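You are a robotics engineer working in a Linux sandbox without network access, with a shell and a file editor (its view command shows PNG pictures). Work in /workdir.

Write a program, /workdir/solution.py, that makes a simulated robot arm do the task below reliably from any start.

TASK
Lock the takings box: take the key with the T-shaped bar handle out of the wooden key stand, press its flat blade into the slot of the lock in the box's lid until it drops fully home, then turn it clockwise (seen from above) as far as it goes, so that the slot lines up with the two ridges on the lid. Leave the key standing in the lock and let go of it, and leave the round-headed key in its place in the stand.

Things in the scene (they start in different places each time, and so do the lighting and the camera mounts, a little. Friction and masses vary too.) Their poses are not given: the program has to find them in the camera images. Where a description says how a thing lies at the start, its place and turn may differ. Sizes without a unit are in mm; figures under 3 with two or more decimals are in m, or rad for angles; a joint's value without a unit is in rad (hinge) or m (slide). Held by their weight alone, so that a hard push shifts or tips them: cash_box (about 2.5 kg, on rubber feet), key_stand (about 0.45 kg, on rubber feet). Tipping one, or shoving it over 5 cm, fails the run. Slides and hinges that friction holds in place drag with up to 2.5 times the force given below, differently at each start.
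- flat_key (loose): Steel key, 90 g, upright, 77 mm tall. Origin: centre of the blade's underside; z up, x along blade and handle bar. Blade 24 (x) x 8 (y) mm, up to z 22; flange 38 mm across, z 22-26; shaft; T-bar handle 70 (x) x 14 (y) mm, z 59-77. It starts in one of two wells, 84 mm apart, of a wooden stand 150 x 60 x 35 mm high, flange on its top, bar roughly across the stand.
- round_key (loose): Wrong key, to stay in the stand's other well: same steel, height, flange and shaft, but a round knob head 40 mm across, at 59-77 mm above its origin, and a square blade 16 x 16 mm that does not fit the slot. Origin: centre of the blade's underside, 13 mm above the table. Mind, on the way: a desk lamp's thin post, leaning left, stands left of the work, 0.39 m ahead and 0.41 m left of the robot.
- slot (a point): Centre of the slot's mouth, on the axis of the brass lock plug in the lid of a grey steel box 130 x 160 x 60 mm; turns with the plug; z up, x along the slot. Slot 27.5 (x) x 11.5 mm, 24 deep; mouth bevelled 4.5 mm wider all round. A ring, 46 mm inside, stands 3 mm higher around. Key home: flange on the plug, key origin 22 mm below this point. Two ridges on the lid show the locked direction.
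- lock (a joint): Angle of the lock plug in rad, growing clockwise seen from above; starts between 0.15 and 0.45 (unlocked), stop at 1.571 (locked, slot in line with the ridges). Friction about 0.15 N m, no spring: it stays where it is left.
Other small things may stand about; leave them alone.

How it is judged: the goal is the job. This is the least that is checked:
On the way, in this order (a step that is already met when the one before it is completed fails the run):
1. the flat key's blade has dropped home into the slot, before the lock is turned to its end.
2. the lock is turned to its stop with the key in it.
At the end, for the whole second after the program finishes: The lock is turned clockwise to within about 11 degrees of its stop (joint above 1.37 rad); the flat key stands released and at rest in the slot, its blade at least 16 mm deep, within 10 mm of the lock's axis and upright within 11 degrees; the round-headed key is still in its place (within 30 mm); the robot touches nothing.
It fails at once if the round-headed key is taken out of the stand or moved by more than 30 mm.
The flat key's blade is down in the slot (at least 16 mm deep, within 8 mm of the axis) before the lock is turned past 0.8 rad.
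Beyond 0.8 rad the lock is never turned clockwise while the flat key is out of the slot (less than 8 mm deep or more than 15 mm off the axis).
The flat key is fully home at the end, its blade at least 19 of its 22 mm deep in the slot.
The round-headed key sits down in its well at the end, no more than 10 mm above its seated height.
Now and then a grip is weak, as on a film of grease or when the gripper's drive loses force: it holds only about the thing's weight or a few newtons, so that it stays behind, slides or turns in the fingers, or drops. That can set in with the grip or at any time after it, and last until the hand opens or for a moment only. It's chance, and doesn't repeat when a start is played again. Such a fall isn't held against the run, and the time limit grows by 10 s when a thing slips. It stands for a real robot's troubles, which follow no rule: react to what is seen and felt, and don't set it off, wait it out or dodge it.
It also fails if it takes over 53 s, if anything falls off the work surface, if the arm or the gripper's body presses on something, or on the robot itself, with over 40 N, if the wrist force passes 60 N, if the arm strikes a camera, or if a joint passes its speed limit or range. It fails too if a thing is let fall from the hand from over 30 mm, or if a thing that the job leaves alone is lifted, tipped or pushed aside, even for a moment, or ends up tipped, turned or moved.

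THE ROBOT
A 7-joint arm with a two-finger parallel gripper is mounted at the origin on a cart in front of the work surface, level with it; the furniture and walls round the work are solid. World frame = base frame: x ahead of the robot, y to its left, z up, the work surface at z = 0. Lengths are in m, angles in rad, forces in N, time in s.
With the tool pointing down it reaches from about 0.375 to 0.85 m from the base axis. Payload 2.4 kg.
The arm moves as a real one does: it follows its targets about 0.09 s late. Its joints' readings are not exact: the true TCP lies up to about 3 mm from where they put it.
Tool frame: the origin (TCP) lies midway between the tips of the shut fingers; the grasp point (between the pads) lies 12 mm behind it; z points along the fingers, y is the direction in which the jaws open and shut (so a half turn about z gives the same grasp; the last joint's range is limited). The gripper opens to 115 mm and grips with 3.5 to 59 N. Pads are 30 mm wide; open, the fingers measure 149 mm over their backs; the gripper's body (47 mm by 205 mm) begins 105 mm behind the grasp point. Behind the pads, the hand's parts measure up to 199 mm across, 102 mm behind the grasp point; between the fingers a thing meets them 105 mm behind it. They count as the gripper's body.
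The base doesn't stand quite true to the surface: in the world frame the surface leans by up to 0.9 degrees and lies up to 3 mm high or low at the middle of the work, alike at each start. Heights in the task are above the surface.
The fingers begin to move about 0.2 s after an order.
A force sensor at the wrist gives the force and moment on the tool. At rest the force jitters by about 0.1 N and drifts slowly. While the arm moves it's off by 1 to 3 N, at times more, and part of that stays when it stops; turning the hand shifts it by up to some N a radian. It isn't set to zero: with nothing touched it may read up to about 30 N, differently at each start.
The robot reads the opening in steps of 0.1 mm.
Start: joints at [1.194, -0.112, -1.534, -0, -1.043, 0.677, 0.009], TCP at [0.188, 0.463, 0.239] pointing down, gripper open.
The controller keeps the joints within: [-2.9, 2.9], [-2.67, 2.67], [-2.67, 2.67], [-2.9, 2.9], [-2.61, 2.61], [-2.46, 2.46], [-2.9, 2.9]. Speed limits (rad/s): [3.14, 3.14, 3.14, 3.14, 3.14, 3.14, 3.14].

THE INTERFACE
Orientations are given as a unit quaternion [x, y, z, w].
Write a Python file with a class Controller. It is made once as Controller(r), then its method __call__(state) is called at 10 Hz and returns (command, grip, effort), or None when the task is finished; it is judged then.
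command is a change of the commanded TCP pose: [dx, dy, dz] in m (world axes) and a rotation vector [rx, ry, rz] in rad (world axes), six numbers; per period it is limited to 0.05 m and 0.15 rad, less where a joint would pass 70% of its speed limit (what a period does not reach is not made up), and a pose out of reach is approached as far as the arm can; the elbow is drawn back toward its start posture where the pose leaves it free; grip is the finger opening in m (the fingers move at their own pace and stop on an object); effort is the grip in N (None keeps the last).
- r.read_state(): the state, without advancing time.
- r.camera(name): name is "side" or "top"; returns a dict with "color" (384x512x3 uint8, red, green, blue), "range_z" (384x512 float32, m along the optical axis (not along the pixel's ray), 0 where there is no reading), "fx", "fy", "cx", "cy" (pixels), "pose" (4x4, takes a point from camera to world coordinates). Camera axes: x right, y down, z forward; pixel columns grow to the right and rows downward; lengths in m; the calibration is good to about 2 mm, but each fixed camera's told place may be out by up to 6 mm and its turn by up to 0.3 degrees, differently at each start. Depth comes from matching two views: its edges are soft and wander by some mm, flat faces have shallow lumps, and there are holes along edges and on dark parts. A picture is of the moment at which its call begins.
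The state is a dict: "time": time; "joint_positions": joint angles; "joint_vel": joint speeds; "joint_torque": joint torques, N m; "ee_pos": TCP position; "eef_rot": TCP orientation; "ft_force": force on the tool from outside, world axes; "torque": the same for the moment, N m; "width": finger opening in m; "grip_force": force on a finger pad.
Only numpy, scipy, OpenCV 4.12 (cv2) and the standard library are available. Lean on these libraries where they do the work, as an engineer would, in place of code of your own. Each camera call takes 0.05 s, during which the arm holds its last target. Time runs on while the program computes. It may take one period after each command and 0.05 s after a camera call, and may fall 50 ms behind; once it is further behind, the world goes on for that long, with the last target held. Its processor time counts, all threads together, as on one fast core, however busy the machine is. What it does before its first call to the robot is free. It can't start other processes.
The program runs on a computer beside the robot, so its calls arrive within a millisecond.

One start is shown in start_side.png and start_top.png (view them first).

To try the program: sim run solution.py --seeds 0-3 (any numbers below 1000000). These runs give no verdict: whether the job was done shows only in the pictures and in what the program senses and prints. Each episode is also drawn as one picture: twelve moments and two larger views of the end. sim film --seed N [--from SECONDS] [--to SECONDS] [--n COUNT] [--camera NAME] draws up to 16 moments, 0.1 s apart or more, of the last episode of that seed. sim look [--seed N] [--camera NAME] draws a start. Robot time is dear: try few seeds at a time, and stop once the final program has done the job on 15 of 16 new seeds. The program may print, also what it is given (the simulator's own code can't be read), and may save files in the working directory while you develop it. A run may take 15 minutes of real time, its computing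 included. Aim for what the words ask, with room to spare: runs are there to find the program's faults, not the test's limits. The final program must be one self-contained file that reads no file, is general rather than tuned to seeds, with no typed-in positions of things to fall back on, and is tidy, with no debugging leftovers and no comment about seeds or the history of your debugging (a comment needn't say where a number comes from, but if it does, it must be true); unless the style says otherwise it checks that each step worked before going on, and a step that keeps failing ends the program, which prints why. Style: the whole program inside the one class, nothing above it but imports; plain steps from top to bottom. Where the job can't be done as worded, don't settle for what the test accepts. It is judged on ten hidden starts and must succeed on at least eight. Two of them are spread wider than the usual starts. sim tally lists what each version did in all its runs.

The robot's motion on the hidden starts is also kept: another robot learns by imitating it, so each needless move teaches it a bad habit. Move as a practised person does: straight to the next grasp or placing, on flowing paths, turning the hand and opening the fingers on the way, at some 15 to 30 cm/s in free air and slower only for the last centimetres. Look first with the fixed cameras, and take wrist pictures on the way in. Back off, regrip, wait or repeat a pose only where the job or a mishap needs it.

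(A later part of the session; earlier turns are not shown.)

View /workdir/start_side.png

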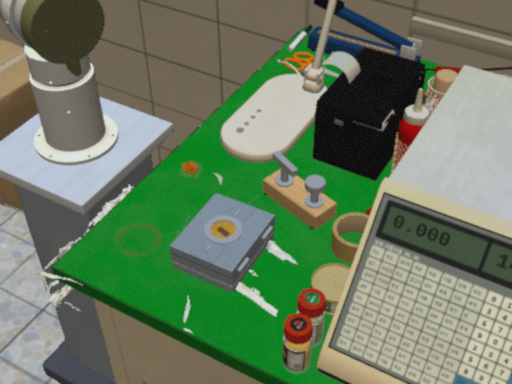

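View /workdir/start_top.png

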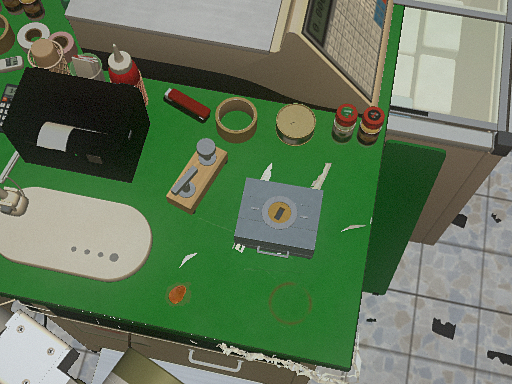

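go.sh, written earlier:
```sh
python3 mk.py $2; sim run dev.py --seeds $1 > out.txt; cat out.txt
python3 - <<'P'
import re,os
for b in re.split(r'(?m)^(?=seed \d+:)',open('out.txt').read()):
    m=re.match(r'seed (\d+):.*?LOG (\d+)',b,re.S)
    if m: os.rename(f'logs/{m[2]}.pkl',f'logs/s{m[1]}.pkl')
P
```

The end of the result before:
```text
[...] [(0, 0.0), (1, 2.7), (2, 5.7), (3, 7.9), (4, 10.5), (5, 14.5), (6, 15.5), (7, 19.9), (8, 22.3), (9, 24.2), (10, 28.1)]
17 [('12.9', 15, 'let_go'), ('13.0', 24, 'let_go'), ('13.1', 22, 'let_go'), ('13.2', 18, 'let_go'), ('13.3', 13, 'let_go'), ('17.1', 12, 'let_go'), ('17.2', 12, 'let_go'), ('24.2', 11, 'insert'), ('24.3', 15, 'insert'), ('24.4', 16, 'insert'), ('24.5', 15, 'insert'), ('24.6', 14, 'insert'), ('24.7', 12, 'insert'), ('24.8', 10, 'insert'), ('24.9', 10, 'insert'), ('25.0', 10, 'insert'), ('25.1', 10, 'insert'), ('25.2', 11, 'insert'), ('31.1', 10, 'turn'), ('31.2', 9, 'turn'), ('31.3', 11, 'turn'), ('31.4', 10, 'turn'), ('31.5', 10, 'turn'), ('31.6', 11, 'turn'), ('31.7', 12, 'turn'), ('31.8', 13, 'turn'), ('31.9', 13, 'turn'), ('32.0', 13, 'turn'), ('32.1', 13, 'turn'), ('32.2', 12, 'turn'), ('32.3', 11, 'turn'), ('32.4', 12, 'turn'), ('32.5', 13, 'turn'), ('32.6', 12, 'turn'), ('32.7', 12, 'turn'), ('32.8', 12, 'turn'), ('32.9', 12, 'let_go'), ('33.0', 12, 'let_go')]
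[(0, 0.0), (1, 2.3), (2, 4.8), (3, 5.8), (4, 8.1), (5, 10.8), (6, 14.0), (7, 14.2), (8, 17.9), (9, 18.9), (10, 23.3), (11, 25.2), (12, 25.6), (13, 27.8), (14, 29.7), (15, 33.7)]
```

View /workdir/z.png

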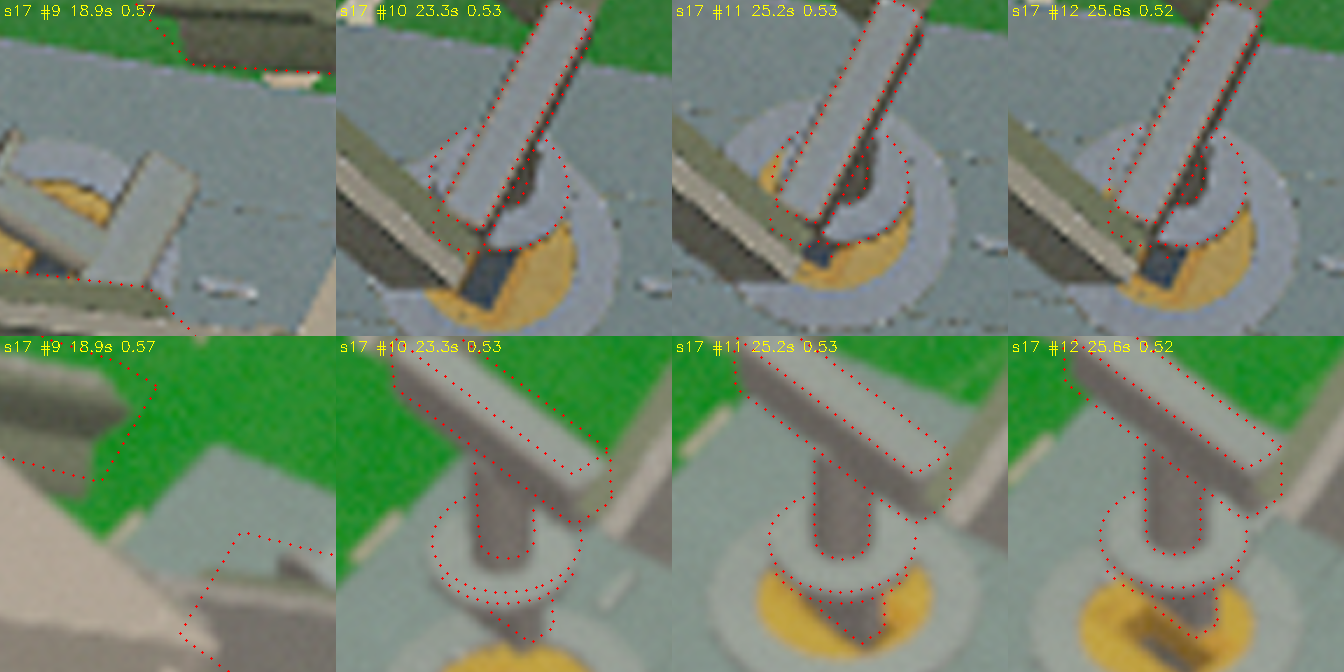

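```bash
cd /workdir; python3 - <<'E'
t=open('solution.py').read()
a=t.index("    def press_home");b=t.index("    def turn(self)")
t=t[:a]+'''    def press_home(self):
        """Presses the key down. Tells whether its flange was felt to land.

        Friction holds a blade that meets the bevel, so it is then worked round in a small circle.
        """
        zero, blocked, circle = np.array(self.state["ft_force"]), 0, np.zeros(2)
        for _ in range(60):
            self.check_held()
            force = self.state["ft_force"] - zero
            to_go = self.held_key()[1][2] - (self.lock[2] - self.BLADE)
            if to_go < 0.014 and (force[2] > 3.0 or to_go < -0.004):
                return abs(to_go) < 0.004
            if not blocked and force[2] < 1.5:
                zero += 0.4 * force
            sideways = self.give_way(force, 3.0, 0.0002)
            if to_go > 0.015 and (blocked or force[2] > 3.0):
                blocked += 1
                before, circle = circle, 0.003 * self.upright(0.7 * blocked)[:2, 0]
                sideways += circle - before
            elif circle.any():
                sideways, circle = self.hand()[1][:2] - self.target[:2], np.zeros(2)
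            if blocked > 22:
                break
            pace = 0.004 if 0.009 < to_go < 0.018 and not circle.any() else 0.0025 if to_go > 0.009 else 0.0015
            yield self.step(np.r_[sideways, -pace * np.clip(1 - force[2] / 7, -0.3, 1), 0, 0, 0])
        return False

'''+t[b:]
open('solution.py','w').write(t)
E
cat > x_off.py <<'E'
    def turn(s):
        key_rot=s.target_rot@s.held[0]
        for k,(a,r) in enumerate([(0,.004),(1.57,.004),(3.14,.004),(4.71,.004),(.8,.0055),(3.9,.0055),(1.57,.003),(4.71,.0055)]):
            yield from s.follow(s.plan([s.target+[0,0,.04]],speed=.1)+[np.zeros(6)]*2)
            s.measure_held_key(s.look())
            rot,mouth=s.hand_for((key_rot,s.lock+r*key_rot@[np.cos(a),np.sin(a),0]))
            yield from s.follow(s.plan([mouth+.012*s.UP,mouth+.003*s.UP],rot,speed=.1,end_speed=.03))
            t=s.state['time'];ok=yield from s.press_home();print('TRIAL',a,r,ok,'%.1f..%.1f'%(t,s.state['time']))
        yield from Base.turn(s)
E
sh go.sh 0-1 x_off.py | grep -v "measure_held\|pressed"
```

```text
seed 0: stopped at 73.00 s: out of time (73.0 s, 0.85 s of it while the program computed)
  peaks (forces smoothed over 0.04 s; joint_speed as a share of its limit): {'wrist_N': 22.2, 'joint_speed': 0.56}
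  printed:
      0.1 grasp [570.2 107.3  69. ] 0.014 tilt 0
      2.5 register_to_fingers [ 1.2 -2.3  2.2] [0. 0. 0.] 0.58
    TRIAL 0 0.004 False 7.5..9.0
    TRIAL 1.57 0.004 False 10.0..12.7
    TRIAL 3.14 0.004 False 14.0..16.4
    TRIAL 4.71 0.004 False 17.7..20.1
    TRIAL 0.8 0.0055 False 21.4..23.8
    TRIAL 3.9 0.0055 False 25.1..27.5
    TRIAL 1.57 0.003 False 28.8..31.2
    TRIAL 4.71 0.0055 False 32.5..34.9
    At 37.7 s: the lock's stop is not where it should be.
      38.6 find_key_again [ 1.7  1.5 -0.4] [0.  0.  4.2] 0.35
      41.1 grasp [ 530.1 -149.7  114.1] 0.014 tilt 1
      43.8 register_to_fingers [-0.1 -0.2  0.2] [0. 0. 0.] 0.57
    TRIAL 0 0.004 True 50.3..51.5
    LOG 21812863 t=52.1
    TRIAL 1.57 0.004 False 52.6..55.2
    TRIAL 3.14 0.004 False 56.5..59.0
    LOG 21812863 t=61.5
    TRIAL 4.71 0.004 False 60.4..62.9
    TRIAL 0.8 0.0055 False 64.2..66.5
    TRIAL 3.9 0.0055 False 67.8..70.2
seed 1: stopped at 53.00 s: out of time (53.0 s, 0.82 s of it while the program computed)
  peaks (forces smoothed over 0.04 s; joint_speed as a share of its limit): {'wrist_N': 24.28, 'joint_speed': 0.51}
  printed:
      0.1 grasp [515.2  83.9  69. ] 0.014 tilt 0
      2.4 register_to_fingers [ 1.  -0.  -0.6] [0. 0. 0.] 0.63
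    TRIAL 0 0.004 True 7.4..9.9
    TRIAL 1.57 0.004 False 11.0..13.5
    TRIAL 3.14 0.004 False 14.8..17.3
    TRIAL 4.71 0.004 True 18.6..21.6
    TRIAL 0.8 0.0055 False 22.6..25.1
    TRIAL 3.9 0.0055 False 26.4..28.9
    TRIAL 1.57 0.003 False 30.2..32.7
    TRIAL 4.71 0.0055 False 34.0..36.5
    At 39.3 s: the lock's stop is not where it should be.
      40.1 find_key_again [ 1.7  0.5 -1.5] [ 0.  -0.   6.2] 0.36
      42.8 grasp [ 513.7 -204.4  116.2] 0.014 tilt 2
      45.6 register_to_fingers [-3.   1.   0.1] [0. 0. 0.] 0.52
    LOG 18947597 t=52.0
    LOG 18947597 t=52.1
2 run
```

```bash
cd /workdir; grep -A30 "seed 1:" out.txt | cut -c1-100; python3 show.py 1 7.2 13.6 | cut -c1-100;  python3 show.py 1 18.5 21.6 | cut -c1-100; python3 pics.py 1:2:4:5:6:9 24
```

View /workdir/z.png

```text
seed 1: stopped at 53.00 s: out of time (53.0 s, 0.82 s of it while the program computed)
  peaks (forces smoothed over 0.04 s; joint_speed as a share of its limit): {'wrist_N': 24.28, 'join
  printed:
      0.1 grasp [515.2  83.9  69. ] 0.014 tilt 0
      2.4 register_to_fingers [ 1.  -0.  -0.6] [0. 0. 0.] 0.63
      5.0 measure_held_key [-0.6 -0.2  0.9] [0. 0. 0.] 0.52
      6.3 pressed True [ 0.7 -0.2  1. ]
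      7.0 measure_held_key [ 0.3  0.3 -0.1] [0. 0. 0.] 0.49
      9.9 pressed True [-1.7  0.5  0.9]
    TRIAL 0 0.004 True 7.4..9.9
      10.7 measure_held_key [-0.5  0.  -0.6] [0. 0. 0.] 0.48
      13.5 pressed False [-2.4 -0.2 20.4]
    TRIAL 1.57 0.004 False 11.0..13.5
      14.2 measure_held_key [-0.1  0.1 -0.1] [0. 0. 0.] 0.47
      17.3 pressed False [ 1.   1.6 21.6]
    TRIAL 3.14 0.004 False 14.8..17.3
      18.1 measure_held_key [-0.4  0.7 -0.4] [0. 0. 0.] 0.44
      21.6 pressed True [-2.1  3.3  0.3]
    TRIAL 4.71 0.004 True 18.6..21.6
      22.3 measure_held_key [ 0.5 -0.7  0.3] [0. 0. 0.] 0.47
      25.1 pressed False [-4.1 -0.1 19.8]
    TRIAL 0.8 0.0055 False 22.6..25.1
      25.9 measure_held_key [-0.4  0.6 -0.2] [0. 0. 0.] 0.48
      28.9 pressed False [ 3.5  3.5 21.5]
    TRIAL 3.9 0.0055 False 26.4..28.9
      29.6 measure_held_key [ 0.1  0.3 -0.9] [0. 0. 0.] 0.45
      32.7 pressed False [-0.9  0.3 20.2]
    TRIAL 1.57 0.003 False 30.2..32.7
      33.5 measure_held_key [ 0.5 -0.   0.8] [0. 0. 0.] 0.47
      36.5 pressed False [ 0.8  8.  21.9]
    TRIAL 4.71 0.0055 False 34.0..36.5
7.20 [ 518.0 -205.6  131.7] [ -4.0  -0.1 -10.8] y2.983 0.000 F [0.0 0.0 0.0] Mz 0.00 w13.9 g45 turn/
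7.30 [ 516.7 -205.2  129.0] [ -2.9  -0.5 -10.6] y2.984 -0.001 F [ 0.0 -1.4  0.7] Mz -0.01 w13.9 g45 
7.40 [ 512.4 -203.5  120.9] [ 1.5 -2.3 -5.0] y2.984 -0.002 F [-1.1 -0.8 -1.0] Mz -0.02 w13.9 g45 tur
7.50 [ 513.2 -204.0  118.8] [ 0.6 -1.8 -4.7] y2.984 -0.002 F [-0.2 -0.4  1.0] Mz -0.02 w13.9 g45 tur
7.60 [ 515.3 -205.2  118.0] [-1.4 -0.6 -6.0] y2.984 -0.001 F [ 0.3 -0.2  0.2] Mz -0.01 w13.9 g45 tur
7.70 [ 514.8 -205.2  115.9] [ 1.4  1.4 -3.2] y2.983 -0.000 F [-0.2  0.1  8.2] Mz -0.01 w13.9 g45 tur
7.80 [ 515.0 -205.3  115.4] [-0.6  2.5 -2.0] y2.983 -0.000 F [-1.8  1.0 15.4] Mz -0.02 w13.9 g45 tur
7.90 [ 515.1 -205.4  115.0] [-2.7  2.3 -0.8] y2.980 0.002 F [-1.7  1.2 17.1] Mz -0.02 w13.9 g45 turn
8.00 [ 515.0 -205.4  115.0] [-4.0  0.7 -0.1] y2.980 0.003 F [-1.4  1.3 16.7] Mz -0.02 w13.9 g45 turn
8.10 [ 514.8 -205.3  115.3] [-3.7 -1.5  0.4] y2.980 0.002 F [-0.8  0.8 13.2] Mz -0.01 w13.9 g45 turn
8.20 [ 514.6 -205.6  115.5] [-2.2 -2.7  0.9] y2.982 0.000 F [ 0.3  2.8 11.2] Mz -0.02 w13.9 g45 turn
8.30 [ 514.3 -207.1  115.5] [ 0.2 -1.5  1.6] y2.983 -0.000 F [ 0.3  2.1 11.9] Mz 0.03 w13.9 g45 turn
8.40 [ 514.3 -207.4  115.8] [ 1.9 -0.1  1.9] y2.983 -0.001 F [0.0 2.8 8.0] Mz 0.03 w13.9 g45 turn/pr
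8.50 [ 514.6 -207.4  115.8] [2.3 2.0 2.0] y2.983 -0.001 F [-0.6  3.1  6.9] Mz 0.03 w13.9 g45 turn/pr
8.60 [ 514.8 -207.5  115.8] [1.4 4.2 2.0] y2.981 0.002 F [-1.2  3.4  6.3] Mz 0.04 w13.9 g45 turn/pre
8.70 [ 515.6 -207.0  115.8] [-1.3  4.7  0.6] y2.979 0.004 F [-0.5  0.2  2.6] Mz 0.01 w13.9 g45 turn/
8.80 [ 516.2 -205.1  115.2] [-3.9  2.4 -1.2] y2.980 0.003 F [ 0.6 -0.1 -0.3] Mz -0.00 w13.9 g45 turn
8.90 [ 516.0 -204.2  115.1] [-5.0 -0.1 -3.3] y2.981 0.002 F [ 1.1 -0.4  0.4] Mz -0.01 w13.9 g45 turn
9.00 [ 515.8 -204.1  113.4] [-4.6 -2.3 -3.8] y2.981 0.001 F [ 3.1 -0.9  0.3] Mz 0.02 w13.9 g45 turn/
9.10 [ 515.7 -203.8  111.8] [-2.7 -4.1 -4.2] y2.985 -0.002 F [ 4.7 -1.0  0.7] Mz -0.01 w13.9 g45 tur
9.20 [ 515.4 -204.8  111.3] [ 0.2 -3.4 -5.7] y2.986 -0.003 F [5.7 0.0 0.9] Mz -0.01 w13.9 g45 turn/p
9.30 [ 515.5 -205.9  108.7] [ 2.7 -1.3 -4.9] y2.985 -0.003 F [ 5.9 -0.6  1.5] Mz 0.00 w13.9 g45 turn
9.40 [ 515.8 -205.7  104.7] [ 0.0  0.0 -4.5] y2.986 -0.003 F [ 4.7 -0.3  0.2] Mz 0.01 w13.9 g45 turn
9.50 [ 516.0 -206.0  102.5] [ 0.2  0.3 -6.0] y2.983 -0.000 F [ 4.1 -0.9 -0.2] Mz -0.01 w13.9 g45 tur
9.60 [ 516.0 -206.1  101.7] [ 0.1  0.4 -6.3] y2.982 0.001 F [2.0 0.0 1.8] Mz -0.01 w13.9 g45 turn/pr
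9.70 [ 516.0 -206.0   97.7] [ 0.3  0.3 -3.5] y2.981 0.001 F [ 3.3 -0.7  0.7] Mz 0.02 w13.9 g45 turn/
9.80 [ 516.1 -206.1   95.5] [ 0.2  0.4 -2.4] y2.981 0.002 F [ 2.4 -0.7  1.5] Mz -0.00 w13.9 g45 turn
9.90 [ 516.1 -205.9   94.3] [0.2 0.2 8.7] y2.981 0.001 F [ 1.0 -0.6  9.1] Mz -0.00 w13.9 g45 turn/fo
10.00 [ 516.2 -205.9   94.3] [ 0.2  0.2 18.5] y2.982 0.001 F [ 0.8 -0.9  6.4] Mz -0.02 w13.9 g45 tur
10.10 [ 516.2 -205.0   96.8] [ 0.1 -0.7 25.8] y2.982 0.000 F [ 6.3 -0.7 -3.1] Mz -0.00 w13.9 g45 tur
10.20 [ 516.2 -205.1  109.9] [ 0.1 -0.6 21.4] y2.982 0.000 F [ 3.3 -0.2  1.7] Mz 0.01 w13.9 g45 turn
10.30 [ 513.6 -204.3  121.7] [ 2.7 -1.4 11.4] y2.982 0.000 F [ 1.1 -0.9  1.0] Mz -0.01 w13.9 g45 tur
10.40 [ 514.7 -204.8  130.0] [ 1.7 -0.9  3.1] y2.982 0.000 F [ 0.5 -0.3  0.6] Mz -0.01 w13.9 g45 tur
10.50 [ 516.1 -205.4  132.7] [ 0.2 -0.3  0.5] y2.982 0.000 F [ 0.6 -0.2  0.6] Mz -0.01 w13.9 g45 tur
10.60 [ 515.0 -204.9  131.9] [ 2.2 -3.8 -3.8] y2.982 0.000 F [ 0.0  0.2 -0.4] Mz -0.02 w13.9 g45 tur
10.80 [ 515.2 -205.0  132.0] [  2.5  -5.3 -10.8] y2.982 0.000 F [-0.2  0.1 -0.2] Mz -0.00 w13.9 g45 
10.90 [ 517.5 -206.0  130.5] [  0.2  -4.3 -11.9] y2.986 -0.003 F [0.2 0.8 1.9] Mz 0.00 w13.9 g45 tur
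11.00 [ 519.8 -208.6  124.4] [-2.1 -1.7 -8.3] y2.985 -0.003 F [ 0.6 -1.6  0.3] Mz -0.02 w13.9 g45 tu
11.10 [ 518.3 -208.6  119.6] [-0.6 -1.7 -5.9] y2.985 -0.002 F [-0.5  0.0  0.3] Mz -0.01 w13.9 g45 tu
11.20 [ 518.6 -209.5  116.7] [-0.9 -0.9 -5.4] y2.984 -0.001 F [ 0.0 -0.0  0.7] Mz 0.00 w13.9 g45 tur
11.30 [ 519.1 -210.0  116.1] [ 0.9  1.6 -4.0] y2.983 -0.001 F [-2.1  1.2 15.1] Mz 0.00 w13.9 g45 tur
11.40 [ 519.2 -210.0  116.0] [-1.1  2.7 -3.2] y2.983 -0.001 F [-3.0  1.7 21.8] Mz -0.02 w13.9 g45 tu
11.50 [ 519.2 -210.1  115.9] [-3.5  2.6 -2.3] y2.981 0.002 F [-3.7  2.1 25.0] Mz -0.00 w13.9 g45 tur
11.60 [ 519.2 -210.1  115.9] [-4.9  1.2 -1.6] y2.980 0.002 F [-3.1  2.1 23.4] Mz -0.00 w13.9 g45 tur
11.70 [ 518.9 -210.0  116.0] [-4.7 -1.0 -0.9] y2.981 0.002 F [-1.7  1.1 18.4] Mz 0.00 w13.9 g45 turn
11.80 [ 518.8 -210.1  116.1] [-3.2 -2.4 -0.3] y2.983 -0.000 F [-0.2  2.6 15.8] Mz -0.00 w13.9 g45 tu
11.90 [ 518.6 -211.5  116.1] [-0.9 -1.3  0.4] y2.983 -0.001 F [ 0.3  2.4 16.6] Mz -0.02 w13.9 g45 tu
12.00 [ 518.5 -212.4  116.2] [0.9 0.6 1.1] y2.983 -0.000 F [-0.0  1.2 11.9] Mz -0.01 w13.9 g45 turn/
12.10 [ 518.9 -212.6  116.2] [1.2 2.8 1.8] y2.983 -0.000 F [-0.9  1.5 10.4] Mz -0.02 w13.9 g45 turn/
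12.20 [ 519.4 -213.1  116.3] [-0.0  5.2  2.0] y2.981 0.002 F [-0.9  0.7  8.1] Mz 0.00 w13.9 g45 turn
12.30 [ 519.8 -212.7  116.3] [-2.2  5.8  1.5] y2.979 0.004 F [-0.5 -0.7  6.2] Mz 0.01 w13.9 g45 turn
12.40 [ 520.4 -211.6  116.3] [-4.9  4.3  0.7] y2.979 0.004 F [ 0.2 -1.4  5.1] Mz -0.01 w13.9 g45 tur
12.50 [ 518.5 -209.4  116.3] [-4.2  0.5 -0.2] y2.980 0.003 F [-0.1  0.1  4.9] Mz 0.00 w13.9 g45 turn
12.60 [ 516.0 -208.7  116.2] [-1.7 -2.3 -0.8] y2.980 0.002 F [0.1 0.0 5.7] Mz 0.00 w13.9 g45 turn/pr
12.70 [ 515.9 -208.7  116.2] [-0.2 -3.9 -0.6] y2.984 -0.001 F [ 0.2 -0.3  8.0] Mz -0.02 w13.9 g45 tu
12.80 [ 515.8 -208.9  116.2] [ 1.9 -3.9 -0.3] y2.986 -0.003 F [0.7 1.0 8.2] Mz -0.00 w13.9 g45 turn/
12.90 [ 515.7 -209.2  116.2] [ 3.7 -2.5  0.4] y2.986 -0.004 F [ 0.3  1.7 10.1] Mz -0.01 w13.9 g45 tu
13.00 [ 516.4 -209.7  116.2] [ 3.7 -0.0  1.2] y2.986 -0.004 F [-1.0  0.3 10.0] Mz -0.02 w13.9 g45 tu
13.10 [ 516.9 -210.0  116.3] [2.5 2.1 1.0] y2.984 -0.002 F [-1.1  0.4  7.3] Mz -0.01 w13.9 g45 turn/
13.20 [ 517.6 -209.3  116.3] [-0.1  2.4  0.3] y2.983 0.000 F [-0.3 -0.6  5.4] Mz -0.01 w13.9 g45 tur
13.30 [ 518.0 -208.1  116.2] [-2.5  0.8 -0.6] y2.982 0.000 F [ 0.1 -0.2  4.6] Mz -0.01 w13.9 g45 tur
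13.40 [ 517.6 -207.6  116.1] [-3.4 -1.3 -1.6] y2.982 0.000 F [ 1.1 -0.7  4.5] Mz 0.01 w13.9 g45 turn
13.50 [ 515.9 -206.6  114.0] [-1.7 -2.3 10.3] y2.983 -0.001 F [ 1.5 -0.1  0.1] Mz 0.01 w13.9 g45 tur
13.60 [ 515.8 -206.8  114.1] [-1.6 -2.2 20.1] y2.986 -0.003 F [ 2.3 -0.9 -0.9] Mz -0.01 w13.9 g45 tu
18.55 [ 517.5 -205.1  129.4] [ 1.8  1.7 -9.9] y2.979 0.003 F [0.0 0.0 0.0] Mz 0.00 w13.9 g45 turn/fo
18.65 [ 517.5 -204.6  121.1] [ 1.7  1.2 -4.1] y2.979 0.003 F [ 1.1 -0.0 -2.0] Mz 0.00 w13.9 g45 turn
18.75 [ 518.1 -204.1  118.3] [ 1.1  0.8 -3.1] y2.980 0.002 F [ 0.7 -0.4 -0.0] Mz 0.00 w13.9 g45 turn
18.85 [ 519.6 -204.1  116.9] [-0.4  0.7 -3.6] y2.981 0.001 F [ 1.6  0.3 -0.2] Mz 0.01 w13.9 g45 turn
18.95 [ 519.6 -204.1  115.6] [ 1.9  2.7 -2.4] y2.982 0.001 F [-0.1 -0.5  5.0] Mz -0.00 w13.9 g45 tur
19.05 [ 520.0 -204.1  115.3] [-0.4  3.6 -1.3] y2.981 0.001 F [-2.4 -1.0 12.3] Mz -0.02 w13.9 g45 tur
19.15 [ 520.9 -203.8  115.3] [-3.6  2.6 -0.5] y2.982 0.001 F [-3.1 -3.5 15.8] Mz -0.03 w13.9 g45 tur
19.25 [ 520.8 -203.7  115.3] [-5.2  0.8  0.2] y2.982 0.001 F [-2.3 -3.4 16.6] Mz -0.01 w13.9 g45 tur
19.35 [ 520.6 -203.6  115.4] [-5.1 -1.7  0.9] y2.983 -0.001 F [-1.4 -3.8 11.7] Mz -0.05 w13.9 g45 tu
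19.45 [ 520.4 -203.9  115.5] [-3.6 -3.0  1.5] y2.986 -0.003 F [ 0.3 -1.8  9.4] Mz -0.01 w13.9 g45 tu
19.55 [ 520.2 -204.3  115.5] [-1.4 -2.8  2.3] y2.987 -0.004 F [1.3 1.4 9.7] Mz 0.04 w13.9 g45 turn/p
19.65 [ 520.1 -205.2  115.6] [ 0.5 -1.0  2.7] y2.987 -0.004 F [0.1 0.7 6.6] Mz 0.02 w13.9 g45 turn/p
19.75 [ 520.4 -205.2  115.7] [1.0 1.1 2.9] y2.987 -0.004 F [-0.4  0.4  5.8] Mz 0.02 w13.9 g45 turn/p
19.85 [ 520.9 -205.6  115.8] [-0.3  3.4  2.3] y2.985 -0.002 F [ 0.1 -0.1  3.8] Mz 0.01 w13.9 g45 tur
19.95 [ 521.2 -205.0  115.9] [-2.4  3.8  0.9] y2.982 0.000 F [ 0.8 -0.6  1.4] Mz 0.00 w13.9 g45 turn
20.05 [ 521.5 -204.1  116.0] [-4.7  2.5 -0.6] y2.982 0.000 F [ 0.8 -1.3  0.9] Mz 0.00 w13.9 g45 turn
20.15 [ 519.7 -203.7  115.9] [-4.2  0.4 -1.5] y2.982 0.001 F [ 0.6 -2.4  2.0] Mz -0.01 w13.9 g45 tur
20.25 [ 518.6 -203.4  115.5] [-3.1 -2.1 -1.7] y2.983 -0.000 F [ 1.3 -4.0  3.4] Mz -0.02 w13.9 g45 tu
20.35 [ 516.7 -203.3  114.1] [ 0.2 -4.1 -2.2] y2.985 -0.003 F [ 0.9 -4.5 -0.3] Mz -0.01 w13.9 g45 tu
20.45 [ 515.3 -203.5  113.3] [ 3.6 -4.1 -3.8] y2.985 -0.002 F [ 0.8 -1.7 -1.6] Mz -0.02 w13.9 g45 tu
20.55 [ 515.3 -203.8  111.6] [ 5.4 -2.7 -3.7] y2.984 -0.002 F [ 0.9 -0.8  0.5] Mz 0.01 w13.9 g45 tur
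20.65 [ 515.4 -203.9  106.6] [ 0.0  0.0 -2.4] y2.984 -0.001 F [ 0.6 -0.8 -1.5] Mz 0.00 w13.9 g45 tur
20.75 [ 517.6 -204.8  105.2] [-2.2  0.8 -4.6] y2.982 0.000 F [ 1.1 -0.3 -1.1] Mz 0.02 w13.9 g45 turn
20.85 [ 516.3 -204.2  103.0] [-0.9  0.2 -3.5] y2.981 0.001 F [ 0.0 -0.5 -0.5] Mz 0.01 w13.9 g45 turn
20.95 [ 515.2 -203.9   99.3] [ 0.2 -0.0 -1.2] y2.980 0.002 F [ 1.1 -0.8 -1.6] Mz -0.00 w13.9 g45 tur
21.05 [ 515.6 -204.0   98.9] [-0.2  0.1 -1.9] y2.980 0.002 F [ 1.1 -0.1 -0.3] Mz 0.00 w13.9 g45 turn
21.15 [ 515.6 -204.0   97.7] [-0.2  0.0 -2.1] y2.980 0.002 F [ 1.0 -0.2 -1.2] Mz 0.00 w13.9 g45 turn
21.25 [ 515.7 -204.0   96.8] [-0.3  0.0 -2.5] y2.981 0.002 F [ 0.9 -0.6 -0.9] Mz -0.01 w13.9 g45 tur
21.35 [ 516.0 -204.0   96.0] [-0.6  0.0 -2.9] y2.981 0.001 F [ 0.8 -0.2 -0.6] Mz -0.01 w13.9 g45 tur
21.45 [ 516.2 -203.9   95.3] [-0.8  0.0 -3.3] y2.982 0.001 F [ 1.0 -0.5 -0.4] Mz 0.00 w13.9 g45 turn
21.55 [ 516.3 -204.0   94.7] [-0.9  0.0  7.1] y2.982 0.001 F [-0.0  0.4  4.4] Mz 0.00 w13.9 g45 turn
```

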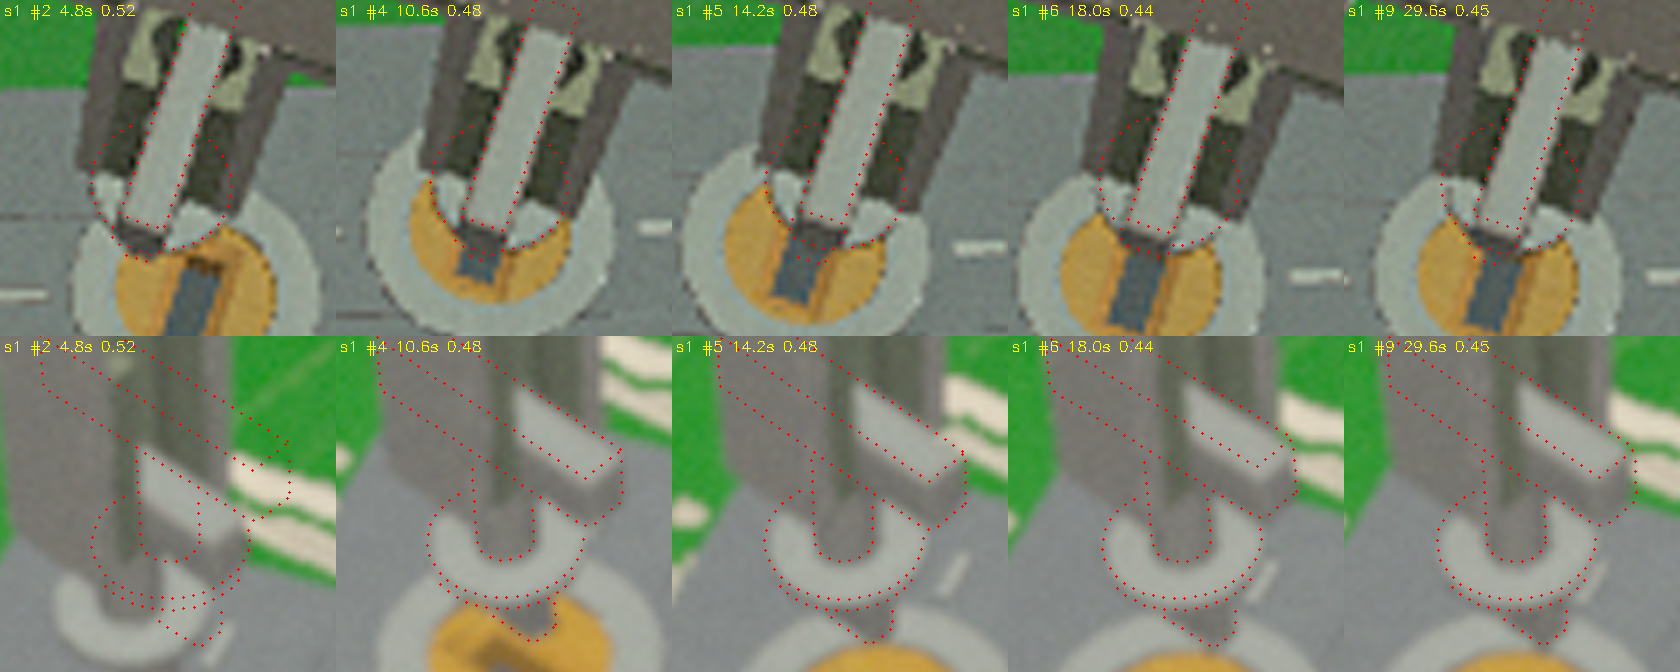

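```bash
cd /workdir; cat > x_map.py <<'E'
    def turn(s):
        key_rot=s.target_rot@s.held[0];zh=s.hand()[1][2];c=s.target.copy();c[2]=zh
        yield from s.follow(s.plan([c+[0,0,.028]],speed=.1))
        for ax,r in [(1,r) for r in(-8,-6,-4.5,-3.5,-2.5,2.5,3.5,4.5,6)]+[(0,r) for r in(-6,-4.5,-3,3,4.5,6)]:
            p=c+key_rot[:,ax]*r*1e-3
            yield from s.follow(s.plan([p+[0,0,.027],p+[0,0,.0245]],speed=.03),limit=50)
            F=[]
            for i in range(14):
                if i<2: F.append(s.state['ft_force']);z=np.mean(F,0)
                f=s.state['ft_force']-z
                if f[2]>3: break
                yield s.step(np.r_[0,0,-.0009,0,0,0])
            h0=(s.hand()[1]-c)@key_rot*1e3
            yield s.step();yield s.step()
            print('MAP',ax,r,h0,(s.hand()[1]-c)@key_rot*1e3,(s.state['ft_force']-z)@key_rot,(s.state['torque']))
            yield from s.follow(s.plan([p+[0,0,.028]],speed=.1),limit=50)
        s.is_locked=lambda:True
        yield from s.follow(s.plan([c+[0,0,.028],c+[0,0,.01]],speed=.03),limit=50)
E
sh go.sh 1 x_map.py
```

```text
seed 1: ran (29.1 s)
  peaks (forces smoothed over 0.04 s; joint_speed as a share of its limit): {'wrist_N': 19.36, 'joint_speed': 0.21}
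  printed:
      0.1 grasp [515.2  83.9  69. ] 0.014 tilt 0
      2.4 register_to_fingers [ 1.  -0.  -0.6] [0. 0. 0.] 0.63
      5.0 measure_held_key [-0.6 -0.2  0.9] [0. 0. 0.] 0.52
      6.3 pressed True [ 0.7 -0.2  1. ]
    MAP 1 -8 [-0.6 -8.2 22. ] [-0.7 -8.2 21.9] [ 1.4 -0.  11.9] [0.1 0.5 0.1]
    MAP 1 -6 [-1.4 -6.1 21.9] [-1.5 -6.1 21.8] [ 2.3 -0.7 12.3] [0.2 0.5 0.1]
    MAP 1 -4.5 [-0.5 -4.7 21.9] [-0.5 -4.7 21.8] [ 1.8 -0.5 10.8] [0.1 0.4 0.1]
    MAP 1 -3.5 [-1.3 -3.7 21.9] [-1.3 -3.7 21.7] [ 0.8  0.  11. ] [0.1 0.3 0.1]
    MAP 1 -2.5 [-0.7 -2.5 21.4] [ 0.2 -2.1 18.9] [-0.3  0.9 -0.6] [-0.5  0.1  0.1]
    MAP 1 2.5 [-1.2  2.7 21.9] [-1.3  2.7 21.7] [ 1.5 -0.9 11. ] [0.1 0.3 0.1]
    MAP 1 3.5 [-0.7  3.7 21.8] [-0.7  3.7 21.8] [ 1.7 -0.3 11. ] [0.1 0.4 0.1]
    MAP 1 4.5 [-2.   4.7 21.9] [-2.   4.7 21.8] [ 1.6 -0.8 14. ] [0.  0.4 0.1]
    MAP 1 6 [-0.8  6.  21.9] [-0.8  6.  21.9] [ 1.8 -0.9 11.5] [0.1 0.4 0.1]
    MAP 0 -6 [-7.6  0.1 21.9] [-7.6  0.1 21.8] [ 1.8 -0.4 11.2] [0.  0.3 0.1]
    MAP 0 -4.5 [-4.2 -0.7 21.9] [-4.2 -0.7 21.8] [ 1.2 -0.5  7.8] [0.  0.3 0.1]
    MAP 0 -3 [-3.7 -0.8 21.9] [-3.9 -0.7 21.6] [ 1.4 -0.8 10.7] [0.1 0.3 0.1]
    MAP 0 3 [ 3.4 -0.4 21.7] [ 3.2 -0.3 21.5] [ 1.  -0.5  6.4] [0.1 0.3 0.1]
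    MAP 0 4.5 [ 4.8 -0.3 21.7] [ 4.8 -0.3 21.6] [ 0.7 -0.5  8.6] [0.1 0.3 0.1]
    MAP 0 6 [ 6.1 -0.3 21.8] [ 5.6 -0.2 21.6] [ 1.6 -0.4 10.6] [0.1 0.5 0.1]
      27.8 find_key_again [-0.3  0.2 -1.7] [ 0.  -0.  -1.1] 0.52
    Locked.
    LOG 18947597 t=27.7
1 run
```

```bash
cd /workdir; python3 - <<'E'
t=open('solution.py').read()
a=t.index("    def press_home");b=t.index("    def turn(self)")
t=t[:a]+'''    def press_home(self):
        """Presses the key down. Tells whether its flange was felt to land.

        A blade that lands beside the slot is slid round in a widening spiral until it drops in.
        """
        zero = np.array(self.state["ft_force"])
        rim, angle, spiral = None, 0.0, np.zeros(2)
        for _ in range(70):
            self.check_held()
            force = self.state["ft_force"] - zero
            to_go = self.held_key()[1][2] - (self.lock[2] - self.BLADE)
            if to_go < 0.014 and (force[2] > 3.0 or to_go < -0.004):
                return abs(to_go) < 0.004
            if angle > 4.2 * np.pi:
                break
            pace = 0.004 if 0.009 < to_go < 0.018 else 0.0025 if to_go > 0.009 else 0.0015
            move = np.r_[self.give_way(force), -pace * np.clip(1 - force[2] / 10, -0.15, 1)]
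            if rim is None:
                if force[2] > 3.0:
                    rim, move[2] = to_go, self.hand()[1][2] - 0.0015 - self.target[2]
                elif force[2] < 1.5:
                    zero += 0.4 * force
            elif to_go < rim - 0.0012:
                if spiral.any():
                    move[:2], spiral = self.hand()[1][:2] - self.target[:2], np.zeros(2)
            elif force[2] > 2.0:
                angle += 0.42
                before, spiral = spiral, (0.0028 + 0.00028 * angle) * self.upright(angle)[:2, 0]
                move[:2] = spiral - before
            yield self.step(np.r_[move, 0, 0, 0])
        return False

'''+t[b:]
t=t.replace('''    def give_way(force, ignored, compliance):''','''    def give_way(force):''').replace("np.clip(compliance * (size - ignored), 0, 0.001)","np.clip(0.00015 * (size - 3.5), 0, 0.001)").replace("zero, 4.0, 0.0001)","zero)")
open('solution.py','w').write(t)
E
cat > t9.py <<'E'
from t4 import *
from lib import load
class F2(Fake):
    def camera(s,n): return s.d[n][s.k]
res={}
for i in range(10):
    f=F2();f.d=load(i);out={}
    for k in range(3):
        f.k=k;s=C(f);s.rng=np.random.default_rng(k);vs=s.look();s.find_lock(vs)
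        out.setdefault('now',[]).append(s.slot_heading)
        g=(s.upright(s.slot_heading),s.lock)
        th=[s.block((-0.01375, 0.01375), (-0.00575, 0.00575), (-0.0042,))]
        a=s.fit(vs[:1],th,g,s.freedom(.0007,.0007,turn=.1),tries=600,rounds=5)[0];out.setdefault('xy',[]).append(s.heading(a[0]))
        a=s.fit(vs,th,g,s.freedom(.0007,.0007,.001,turn=.1),tries=600,rounds=5)[0];out.setdefault('both',[]).append(s.heading(a[0]))
        # second moments of the dark throat
        from lib import rect
        v=dict(vs[0]);v['pose']=v['pose'].copy();v['pose'][:3,3]=s.eye(vs[0])
        im=rect(v,v['color'].astype('float32'),s.lock[:2],s.lock[2]-.0042,.02,.0004)[...,0]
        Y,X=np.mgrid[-50:51,-50:51];m=X*X+Y*Y<44**2
        lo,hi=np.percentile(im[m],[10,60]);w=np.clip((lo+.65*(hi-lo)-im)/(.4*(hi-lo)),0,1)*m
        M=cv2.moments(w.astype('float32'));out.setdefault('mom',[]).append(.5*np.arctan2(2*M['mu11'],M['mu02']-M['mu20']))
    print(i,{k:np.degrees(v) for k,v in out.items()})
    for k,v in out.items(): res.setdefault(k,[]).append(np.degrees(v))
for k,v in res.items(): print(k,np.std(v,axis=1,ddof=1).mean(),np.std(np.array(v)-np.mean(res['mom'],1,keepdims=True)))
E
python3 t9.py; sed -i 's/\[(0,.004).*\]):/[(0,.0035),(1.57,.0035),(3.14,.0035),(4.71,.0035),(.8,.0055),(3.9,.0055),(1.57,.0055),(4.71,.0055)]):/' x_off.py; sh go.sh 1 x_off.py | grep -v "measure_held"
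```

```text
0 {'now': array([-5.1, -4.1, -8.2]), 'xy': array([-5.6, -4.3, -7.6]), 'both': array([-8.1, -5.6, -7.9]), 'mom': array([-9.1, -9. , -9. ])}
1 {'now': array([-9.1, -7.9, -7.8]), 'xy': array([-9.4, -9.5, -9. ]), 'both': array([-9.8, -9.6, -9.5]), 'mom': array([-9.1, -9.2, -9.2])}
2 {'now': array([-7.8, -8. , -7.2]), 'xy': array([-8.4, -7.9, -7.7]), 'both': array([-9.3, -9.1, -8.9]), 'mom': array([-8.1, -8.3, -8.4])}
3 {'now': array([-13.1, -12.8, -13.2]), 'xy': array([-13.3, -13.4, -13.5]), 'both': array([-14.4, -14.8, -14.6]), 'mom': array([-15.6, -15.8, -15.7])}
4 {'now': array([-24. , -23.6, -23.7]), 'xy': array([-25. , -24.2, -24.3]), 'both': array([-24. , -22.9, -23.4]), 'mom': array([-24.6, -24.5, -24.6])}
5 {'now': array([-27.4, -27.4, -27.3]), 'xy': array([-27.9, -27.5, -27.3]), 'both': array([-27.7, -27.8, -27.6]), 'mom': array([-27.4, -27.2, -27.3])}
6 {'now': array([-16.2, -15.6, -15.6]), 'xy': array([-16.1, -16.1, -15.7]), 'both': array([-16.4, -15.7, -15.9]), 'mom': array([-13.6, -13.5, -13.5])}
7 {'now': array([-32.2, -32.1, -32.4]), 'xy': array([-32.3, -32.2, -32. ]), 'both': array([-31.3, -31. , -31. ]), 'mom': array([-29. , -29.2, -29.1])}
8 {'now': array([-29.4, -29.7, -30.1]), 'xy': array([-30.3, -30.2, -30.4]), 'both': array([-28.5, -29.3, -29.2]), 'mom': array([-26.4, -26.4, -26.6])}
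9 {'now': array([-20.4, -18.7, -20.2]), 'xy': array([-20.7, -20.3, -20.2]), 'both': array([-21.6, -21.3, -21. ]), 'mom': array([-20.1, -20. , -20.1])}
now 0.5597704490542325 2.2103691917228825
xy 0.38761169543943697 2.142221149847136
both 0.3825517250280544 1.5216315812087777
mom 0.07575510416497812 0.06686060616461902
seed 1: ran (48.4 s, 0.2 s of it while the program computed)
  peaks (forces smoothed over 0.04 s; joint_speed as a share of its limit): {'wrist_N': 18.54, 'joint_speed': 0.38}
  printed:
      0.1 grasp [515.2  83.9  69. ] 0.014 tilt 0
      2.4 register_to_fingers [ 1.  -0.  -0.6] [0. 0. 0.] 0.63
    At 4.1 s: the grip is weak.
      5.0 find_key_again [ 1.2 -2.8  0. ] [ 0.   0.  -3.7] 0.57
      5.0 grasp [515.4  81.1  69.6] 0.014 tilt 0
      5.3 register_to_fingers [-0.2 -0.1  0.3] [0. 0. 0.] 0.63
      9.3 pressed True [ 0.9 -0.2  0.9]
      11.4 pressed True [-1.8  0.5  0.8]
    TRIAL 0 0.0035 True 10.3..11.4
      16.1 pressed False [ 6.3 -5.4 22.7]
    TRIAL 1.57 0.0035 False 12.5..16.1
      21.0 pressed False [10.1 -0.1 22.9]
    TRIAL 3.14 0.0035 False 17.5..21.0
      24.4 pressed True [-0.6  1.   1.5]
    TRIAL 4.71 0.0035 True 22.3..24.4
      29.1 pressed False [ 2.1 -4.2 23.4]
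    TRIAL 0.8 0.0055 False 25.5..29.1
      33.9 pressed False [10.7  3.5 23. ]
    TRIAL 3.9 0.0055 False 30.4..33.9
      38.7 pressed False [ 5.8 -6.4 23. ]
    TRIAL 1.57 0.0055 False 35.2..38.7
      44.3 pressed True [2.  2.6 1.1]
    TRIAL 4.71 0.0055 True 40.1..44.3
      47.0 find_key_again [-0.1 -0.2 -1.1] [ 0.  -0.   3.6] 0.51
      final [ -0.1  -0.2 -23.1] left -0.14
    Locked.
    LOG 18947597 t=47.0
1 run
```

```bash
cd /workdir; grep measure_held out.txt; python3 show.py 1 12.4 16.1 | cut -c1-78;  python3 show.py 1 17.4 21 | cut -c1-78; python3 show.py 1 9.2 9.3
```

```text
      8.0 measure_held_key [-1.8  0.2  0.9] [0. 0. 0.] 0.52
      10.1 measure_held_key [ 0.1  0.4 -0.3] [0. 0. 0.] 0.49
      12.2 measure_held_key [-0.3 -0.3 -0. ] [0. 0. 0.] 0.51
      16.9 measure_held_key [ 0.6 -0.1  0.4] [0. 0. 0.] 0.46
      21.7 measure_held_key [-0.5  0.2  1. ] [0. 0. 0.] 0.50
      25.1 measure_held_key [ 0.3 -0.2 -0. ] [0. 0. 0.] 0.48
      29.8 measure_held_key [-0.3  0.7 -0.8] [0. 0. 0.] 0.47
      34.7 measure_held_key [ 0.2 -0.5 -0.1] [0. 0. 0.] 0.51
      39.5 measure_held_key [0.  0.7 0.1] [0. 0. 0.] 0.44
12.40 [ 517.4 -208.8  129.2] [  1.8  -1.1 -11.1] y2.982 0.000 F [0.0 0.0 0.0] 
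12.50 [ 519.1 -210.1  122.9] [ 0.2  0.2 -7.3] y2.982 0.001 F [-1.4  1.3 -2.0] 
12.60 [ 520.6 -210.8  120.4] [-1.4  0.9 -7.1] y2.982 0.000 F [-0.6  1.5 -1.2] 
12.70 [ 520.2 -210.7  117.0] [-1.0  0.8 -5.9] y2.982 0.000 F [-1.3  1.0 -0.6] 
12.80 [ 520.5 -210.9  115.7] [-1.3  1.0 -1.5] y2.982 0.000 F [-2.1  1.4 11.3] 
12.90 [ 520.5 -210.9  115.7] [ 1.4  2.2 -1.1] y2.982 0.000 F [-2.8  2.2 14.2] 
13.00 [ 520.5 -210.9  115.7] [ 0.7  3.3 -0.7] y2.982 0.000 F [-3.1  1.9 14.2] 
13.10 [ 521.2 -211.2  115.7] [-1.0  4.3 -0.3] y2.980 0.002 F [-3.0  2.4 14.2] 
13.20 [ 521.3 -211.2  115.7] [-2.4  4.6  0.0] y2.979 0.003 F [-3.0  1.8 13.8] 
13.30 [ 521.3 -211.2  115.8] [-3.7  4.2  0.4] y2.979 0.004 F [-2.6  1.9 11.1] 
13.40 [ 521.1 -211.1  115.8] [-4.7  3.3 -0.2] y2.979 0.004 F [-1.1  0.8  6.9] 
13.50 [ 521.0 -211.1  115.8] [-5.3  1.9 -1.0] y2.979 0.004 F [-0.1  0.5  5.6] 
13.60 [ 520.9 -211.1  115.8] [-5.3  0.3 -1.2] y2.981 0.001 F [0.1 0.5 7.5] Mz 
13.70 [ 520.8 -211.3  115.8] [-4.7 -0.9 -1.0] y2.983 0.000 F [0.5 2.7 9.4] Mz 
13.80 [ 520.1 -212.3  115.8] [-2.8 -1.0 -0.7] y2.983 -0.000 F [ 0.2  2.1 10.2]
13.90 [ 519.7 -213.2  115.8] [-0.8 -0.8 -0.3] y2.983 -0.000 F [ 0.1  2.8 10.5]
14.00 [ 519.7 -213.9  115.8] [0.9 0.0 0.0] y2.983 -0.000 F [-1.4  2.7 10.5] Mz
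14.10 [ 520.0 -214.2  115.8] [2.2 1.1 0.4] y2.983 -0.000 F [-2.3  2.9 10.5] Mz
14.20 [ 520.4 -214.5  115.8] [2.9 2.8 0.7] y2.983 -0.000 F [-2.1  2.3 10.1] Mz
14.30 [ 521.0 -214.8  115.8] [2.8 5.0 0.7] y2.980 0.002 F [-2.5  2.0  8.7] Mz 
14.40 [ 521.8 -214.7  115.9] [1.7 6.8 0.4] y2.979 0.004 F [-2.5  0.6  7.7] Mz 
14.50 [ 522.9 -213.4  115.9] [-0.5  7.1 -0.4] y2.978 0.004 F [-2.0  0.7  5.6] 
14.60 [ 523.5 -212.1  115.9] [-2.8  6.9 -1.1] y2.978 0.004 F [-1.1  0.5  5.9] 
14.70 [ 523.6 -211.3  115.8] [-5.0  6.4 -0.7] y2.978 0.005 F [-0.8 -0.6 10.1] 
14.80 [ 523.4 -210.8  115.8] [-6.8  5.3 -0.5] y2.978 0.004 F [-0.1 -0.4  9.6] 
14.90 [ 522.6 -210.1  115.8] [-7.7  3.2 -0.8] y2.978 0.004 F [0.3 0.3 7.4] Mz 
15.00 [ 521.2 -209.5  115.7] [-7.2  0.6 -1.1] y2.980 0.002 F [0.6 0.3 7.6] Mz 
15.10 [ 520.4 -209.6  115.7] [-6.5 -1.6 -1.1] y2.982 0.000 F [0.7 1.5 8.6] Mz 
15.20 [ 519.3 -211.0  115.7] [-4.5 -2.4 -0.8] y2.983 -0.000 F [-0.1  2.3 10.1]
15.30 [ 518.5 -212.8  115.8] [-2.0 -2.2 -0.5] y2.983 -0.000 F [-0.4  3.2 10.6]
15.40 [ 518.0 -214.3  115.8] [ 0.8 -1.5 -0.1] y2.983 -0.000 F [-0.7  2.8 10.9]
15.50 [ 518.4 -215.4  115.8] [ 2.8 -0.1  0.2] y2.983 -0.000 F [-1.4  2.6 10.2]
15.60 [ 518.8 -215.6  115.8] [4.7 1.3 0.6] y2.983 -0.000 F [-3.2  2.8 10.6] Mz
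15.70 [ 520.7 -216.7  115.8] [4.3 4.4 0.5] y2.982 0.001 F [-2.7  1.2  8.5] Mz 
15.80 [ 522.0 -217.0  115.9] [3.6 7.3 0.3] y2.979 0.004 F [-2.9  0.8  8.1] Mz 
15.90 [ 524.0 -215.7  115.9] [ 1.1  8.6 -0.0] y2.978 0.004 F [-2.1 -0.1  7.4] 
16.00 [ 525.1 -213.5  115.9] [-1.7  8.6 -0.4] y2.978 0.004 F [-1.3 -0.7  7.1] 
16.10 [ 525.9 -211.6  115.8] [-2.4  6.8  9.5] y2.978 0.004 F [-1.7 -0.9  8.6] 
17.47 [ 522.4 -204.2  119.6] [ 0.2 -2.7 -4.2] y2.985 -0.003 F [0.0 0.0 0.0] Mz
17.57 [ 522.3 -205.0  116.6] [ 0.3 -2.0 -3.5] y2.984 -0.002 F [-1.3  0.3  0.7]
17.67 [ 523.7 -206.0  115.7] [-1.0 -1.0 -1.5] y2.984 -0.001 F [-1.8  0.9  7.8]
17.77 [ 524.0 -206.4  115.5] [ 1.3  0.6 -1.0] y2.983 -0.001 F [-2.4  1.5 11.8]
17.87 [ 524.0 -206.4  115.5] [ 0.7  1.7 -0.6] y2.983 -0.001 F [-2.3  1.8 13.5]
17.97 [ 524.4 -206.7  115.3] [-0.8  2.8 -0.0] y2.981 0.001 F [-3.2  1.9 19.5] 
18.07 [ 524.4 -206.7  115.4] [-2.2  3.0  0.3] y2.980 0.003 F [-3.3  1.8 19.2] 
18.17 [ 524.4 -206.7  115.4] [-3.5  2.7  0.6] y2.980 0.003 F [-3.1  1.4 16.2] 
18.27 [ 524.3 -206.6  115.5] [-4.5  1.7  0.9] y2.980 0.003 F [-1.4  0.8 12.4] 
18.37 [ 524.1 -206.6  115.6] [-5.0  0.3  0.8] y2.980 0.003 F [-0.6  0.3 10.2] 
18.47 [ 524.0 -206.6  115.6] [-5.0 -1.2  0.4] y2.982 0.001 F [-0.3  0.3  9.1] 
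18.57 [ 523.6 -207.2  115.6] [-4.0 -2.0  0.3] y2.983 -0.000 F [-0.7  1.0  9.6]
18.67 [ 523.0 -208.3  115.6] [-2.4 -2.1  0.1] y2.983 -0.000 F [0.1 1.6 9.4] Mz
18.77 [ 523.0 -208.5  115.6] [-0.7 -2.5  0.1] y2.983 -0.001 F [ 0.3  3.1 10.0]
18.87 [ 523.1 -208.6  115.4] [ 0.9 -2.3  0.6] y2.984 -0.001 F [-0.9  3.9 14.4]
18.97 [ 523.4 -208.7  115.4] [ 2.2 -1.4  1.0] y2.984 -0.001 F [-2.3  4.4 15.2]
19.07 [ 523.6 -208.9  115.4] [3.1 0.2 1.3] y2.984 -0.001 F [-2.9  4.3 14.9] Mz
19.17 [ 525.5 -211.0  115.8] [1.7 4.1 1.3] y2.980 0.002 F [-1.8 -0.6 12.4] Mz 
19.27 [ 526.2 -210.7  115.8] [0.7 5.7 1.6] y2.979 0.004 F [-1.9 -0.9 11.4] Mz 
19.37 [ 527.0 -209.5  115.8] [-1.2  6.2  1.7] y2.978 0.005 F [-1.6 -1.8 10.4] 
19.47 [ 527.6 -208.1  115.8] [-3.6  5.9  1.5] y2.978 0.005 F [-1.7 -1.6  9.5] 
19.57 [ 527.7 -206.9  115.8] [-5.7  4.9  0.6] y2.978 0.005 F [-0.2 -1.2  7.0] 
19.67 [ 526.8 -205.9  115.8] [-6.9  3.3  0.1] y2.978 0.004 F [-0.4 -0.9  7.8] 
19.77 [ 525.7 -205.4  115.7] [-7.4  1.4 -0.1] y2.978 0.004 F [ 0.4 -0.9  9.1] 
19.87 [ 524.7 -205.0  115.6] [-7.4 -0.9 -0.1] y2.980 0.003 F [ 0.4 -0.8 10.0] 
19.97 [ 523.9 -205.0  115.5] [-6.6 -3.2 -0.0] y2.983 0.000 F [ 0.7  0.8 10.5] 
20.07 [ 522.6 -206.3  115.4] [-4.4 -4.0  0.4] y2.983 -0.001 F [-0.7  1.1 11.5]
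20.17 [ 521.7 -208.1  115.3] [-1.8 -3.9  0.6] y2.983 -0.001 F [-0.2  1.7 10.7]
20.27 [ 521.6 -208.5  115.3] [ 0.5 -4.3  0.8] y2.984 -0.002 F [ 0.4  5.0 11.0]
20.37 [ 521.9 -208.8  115.2] [ 2.8 -3.8  1.2] y2.984 -0.002 F [-0.9  5.4 12.6]
20.47 [ 522.2 -208.9  115.2] [ 4.6 -2.5  1.6] y2.984 -0.002 F [-1.8  5.8 13.1]
20.57 [ 522.7 -209.1  115.3] [ 5.7 -0.2  1.9] y2.983 -0.001 F [-3.0  6.0 14.0]
20.67 [ 524.9 -211.3  115.8] [4.0 4.6 1.3] y2.981 0.002 F [-3.9 -3.1  9.8] Mz 
20.77 [ 527.6 -210.5  115.9] [0.8 6.4 0.7] y2.978 0.004 F [-1.0 -0.6  8.2] Mz 
20.87 [ 528.4 -208.5  115.8] [-1.5  6.6  0.4] y2.978 0.004 F [-2.0 -2.4  8.8] 
20.97 [ 529.1 -206.5  115.8] [-2.3  4.6 10.3] y2.978 0.004 F [-1.3 -1.4 11.3] 
9.20 [ 519.8 -206.4   94.1] [-0.2 -0.0 -2.3] y2.982 0.000 F [0.0 0.0 0.0] Mz 0.00 w13.9 g45 insert/press_home/press_home
9.30 [ 520.4 -206.5   93.9] [-0.8  0.1  7.7] y2.982 0.000 F [-1.8  1.1  7.6] Mz -0.02 w13.9 g45 turn/follow
```

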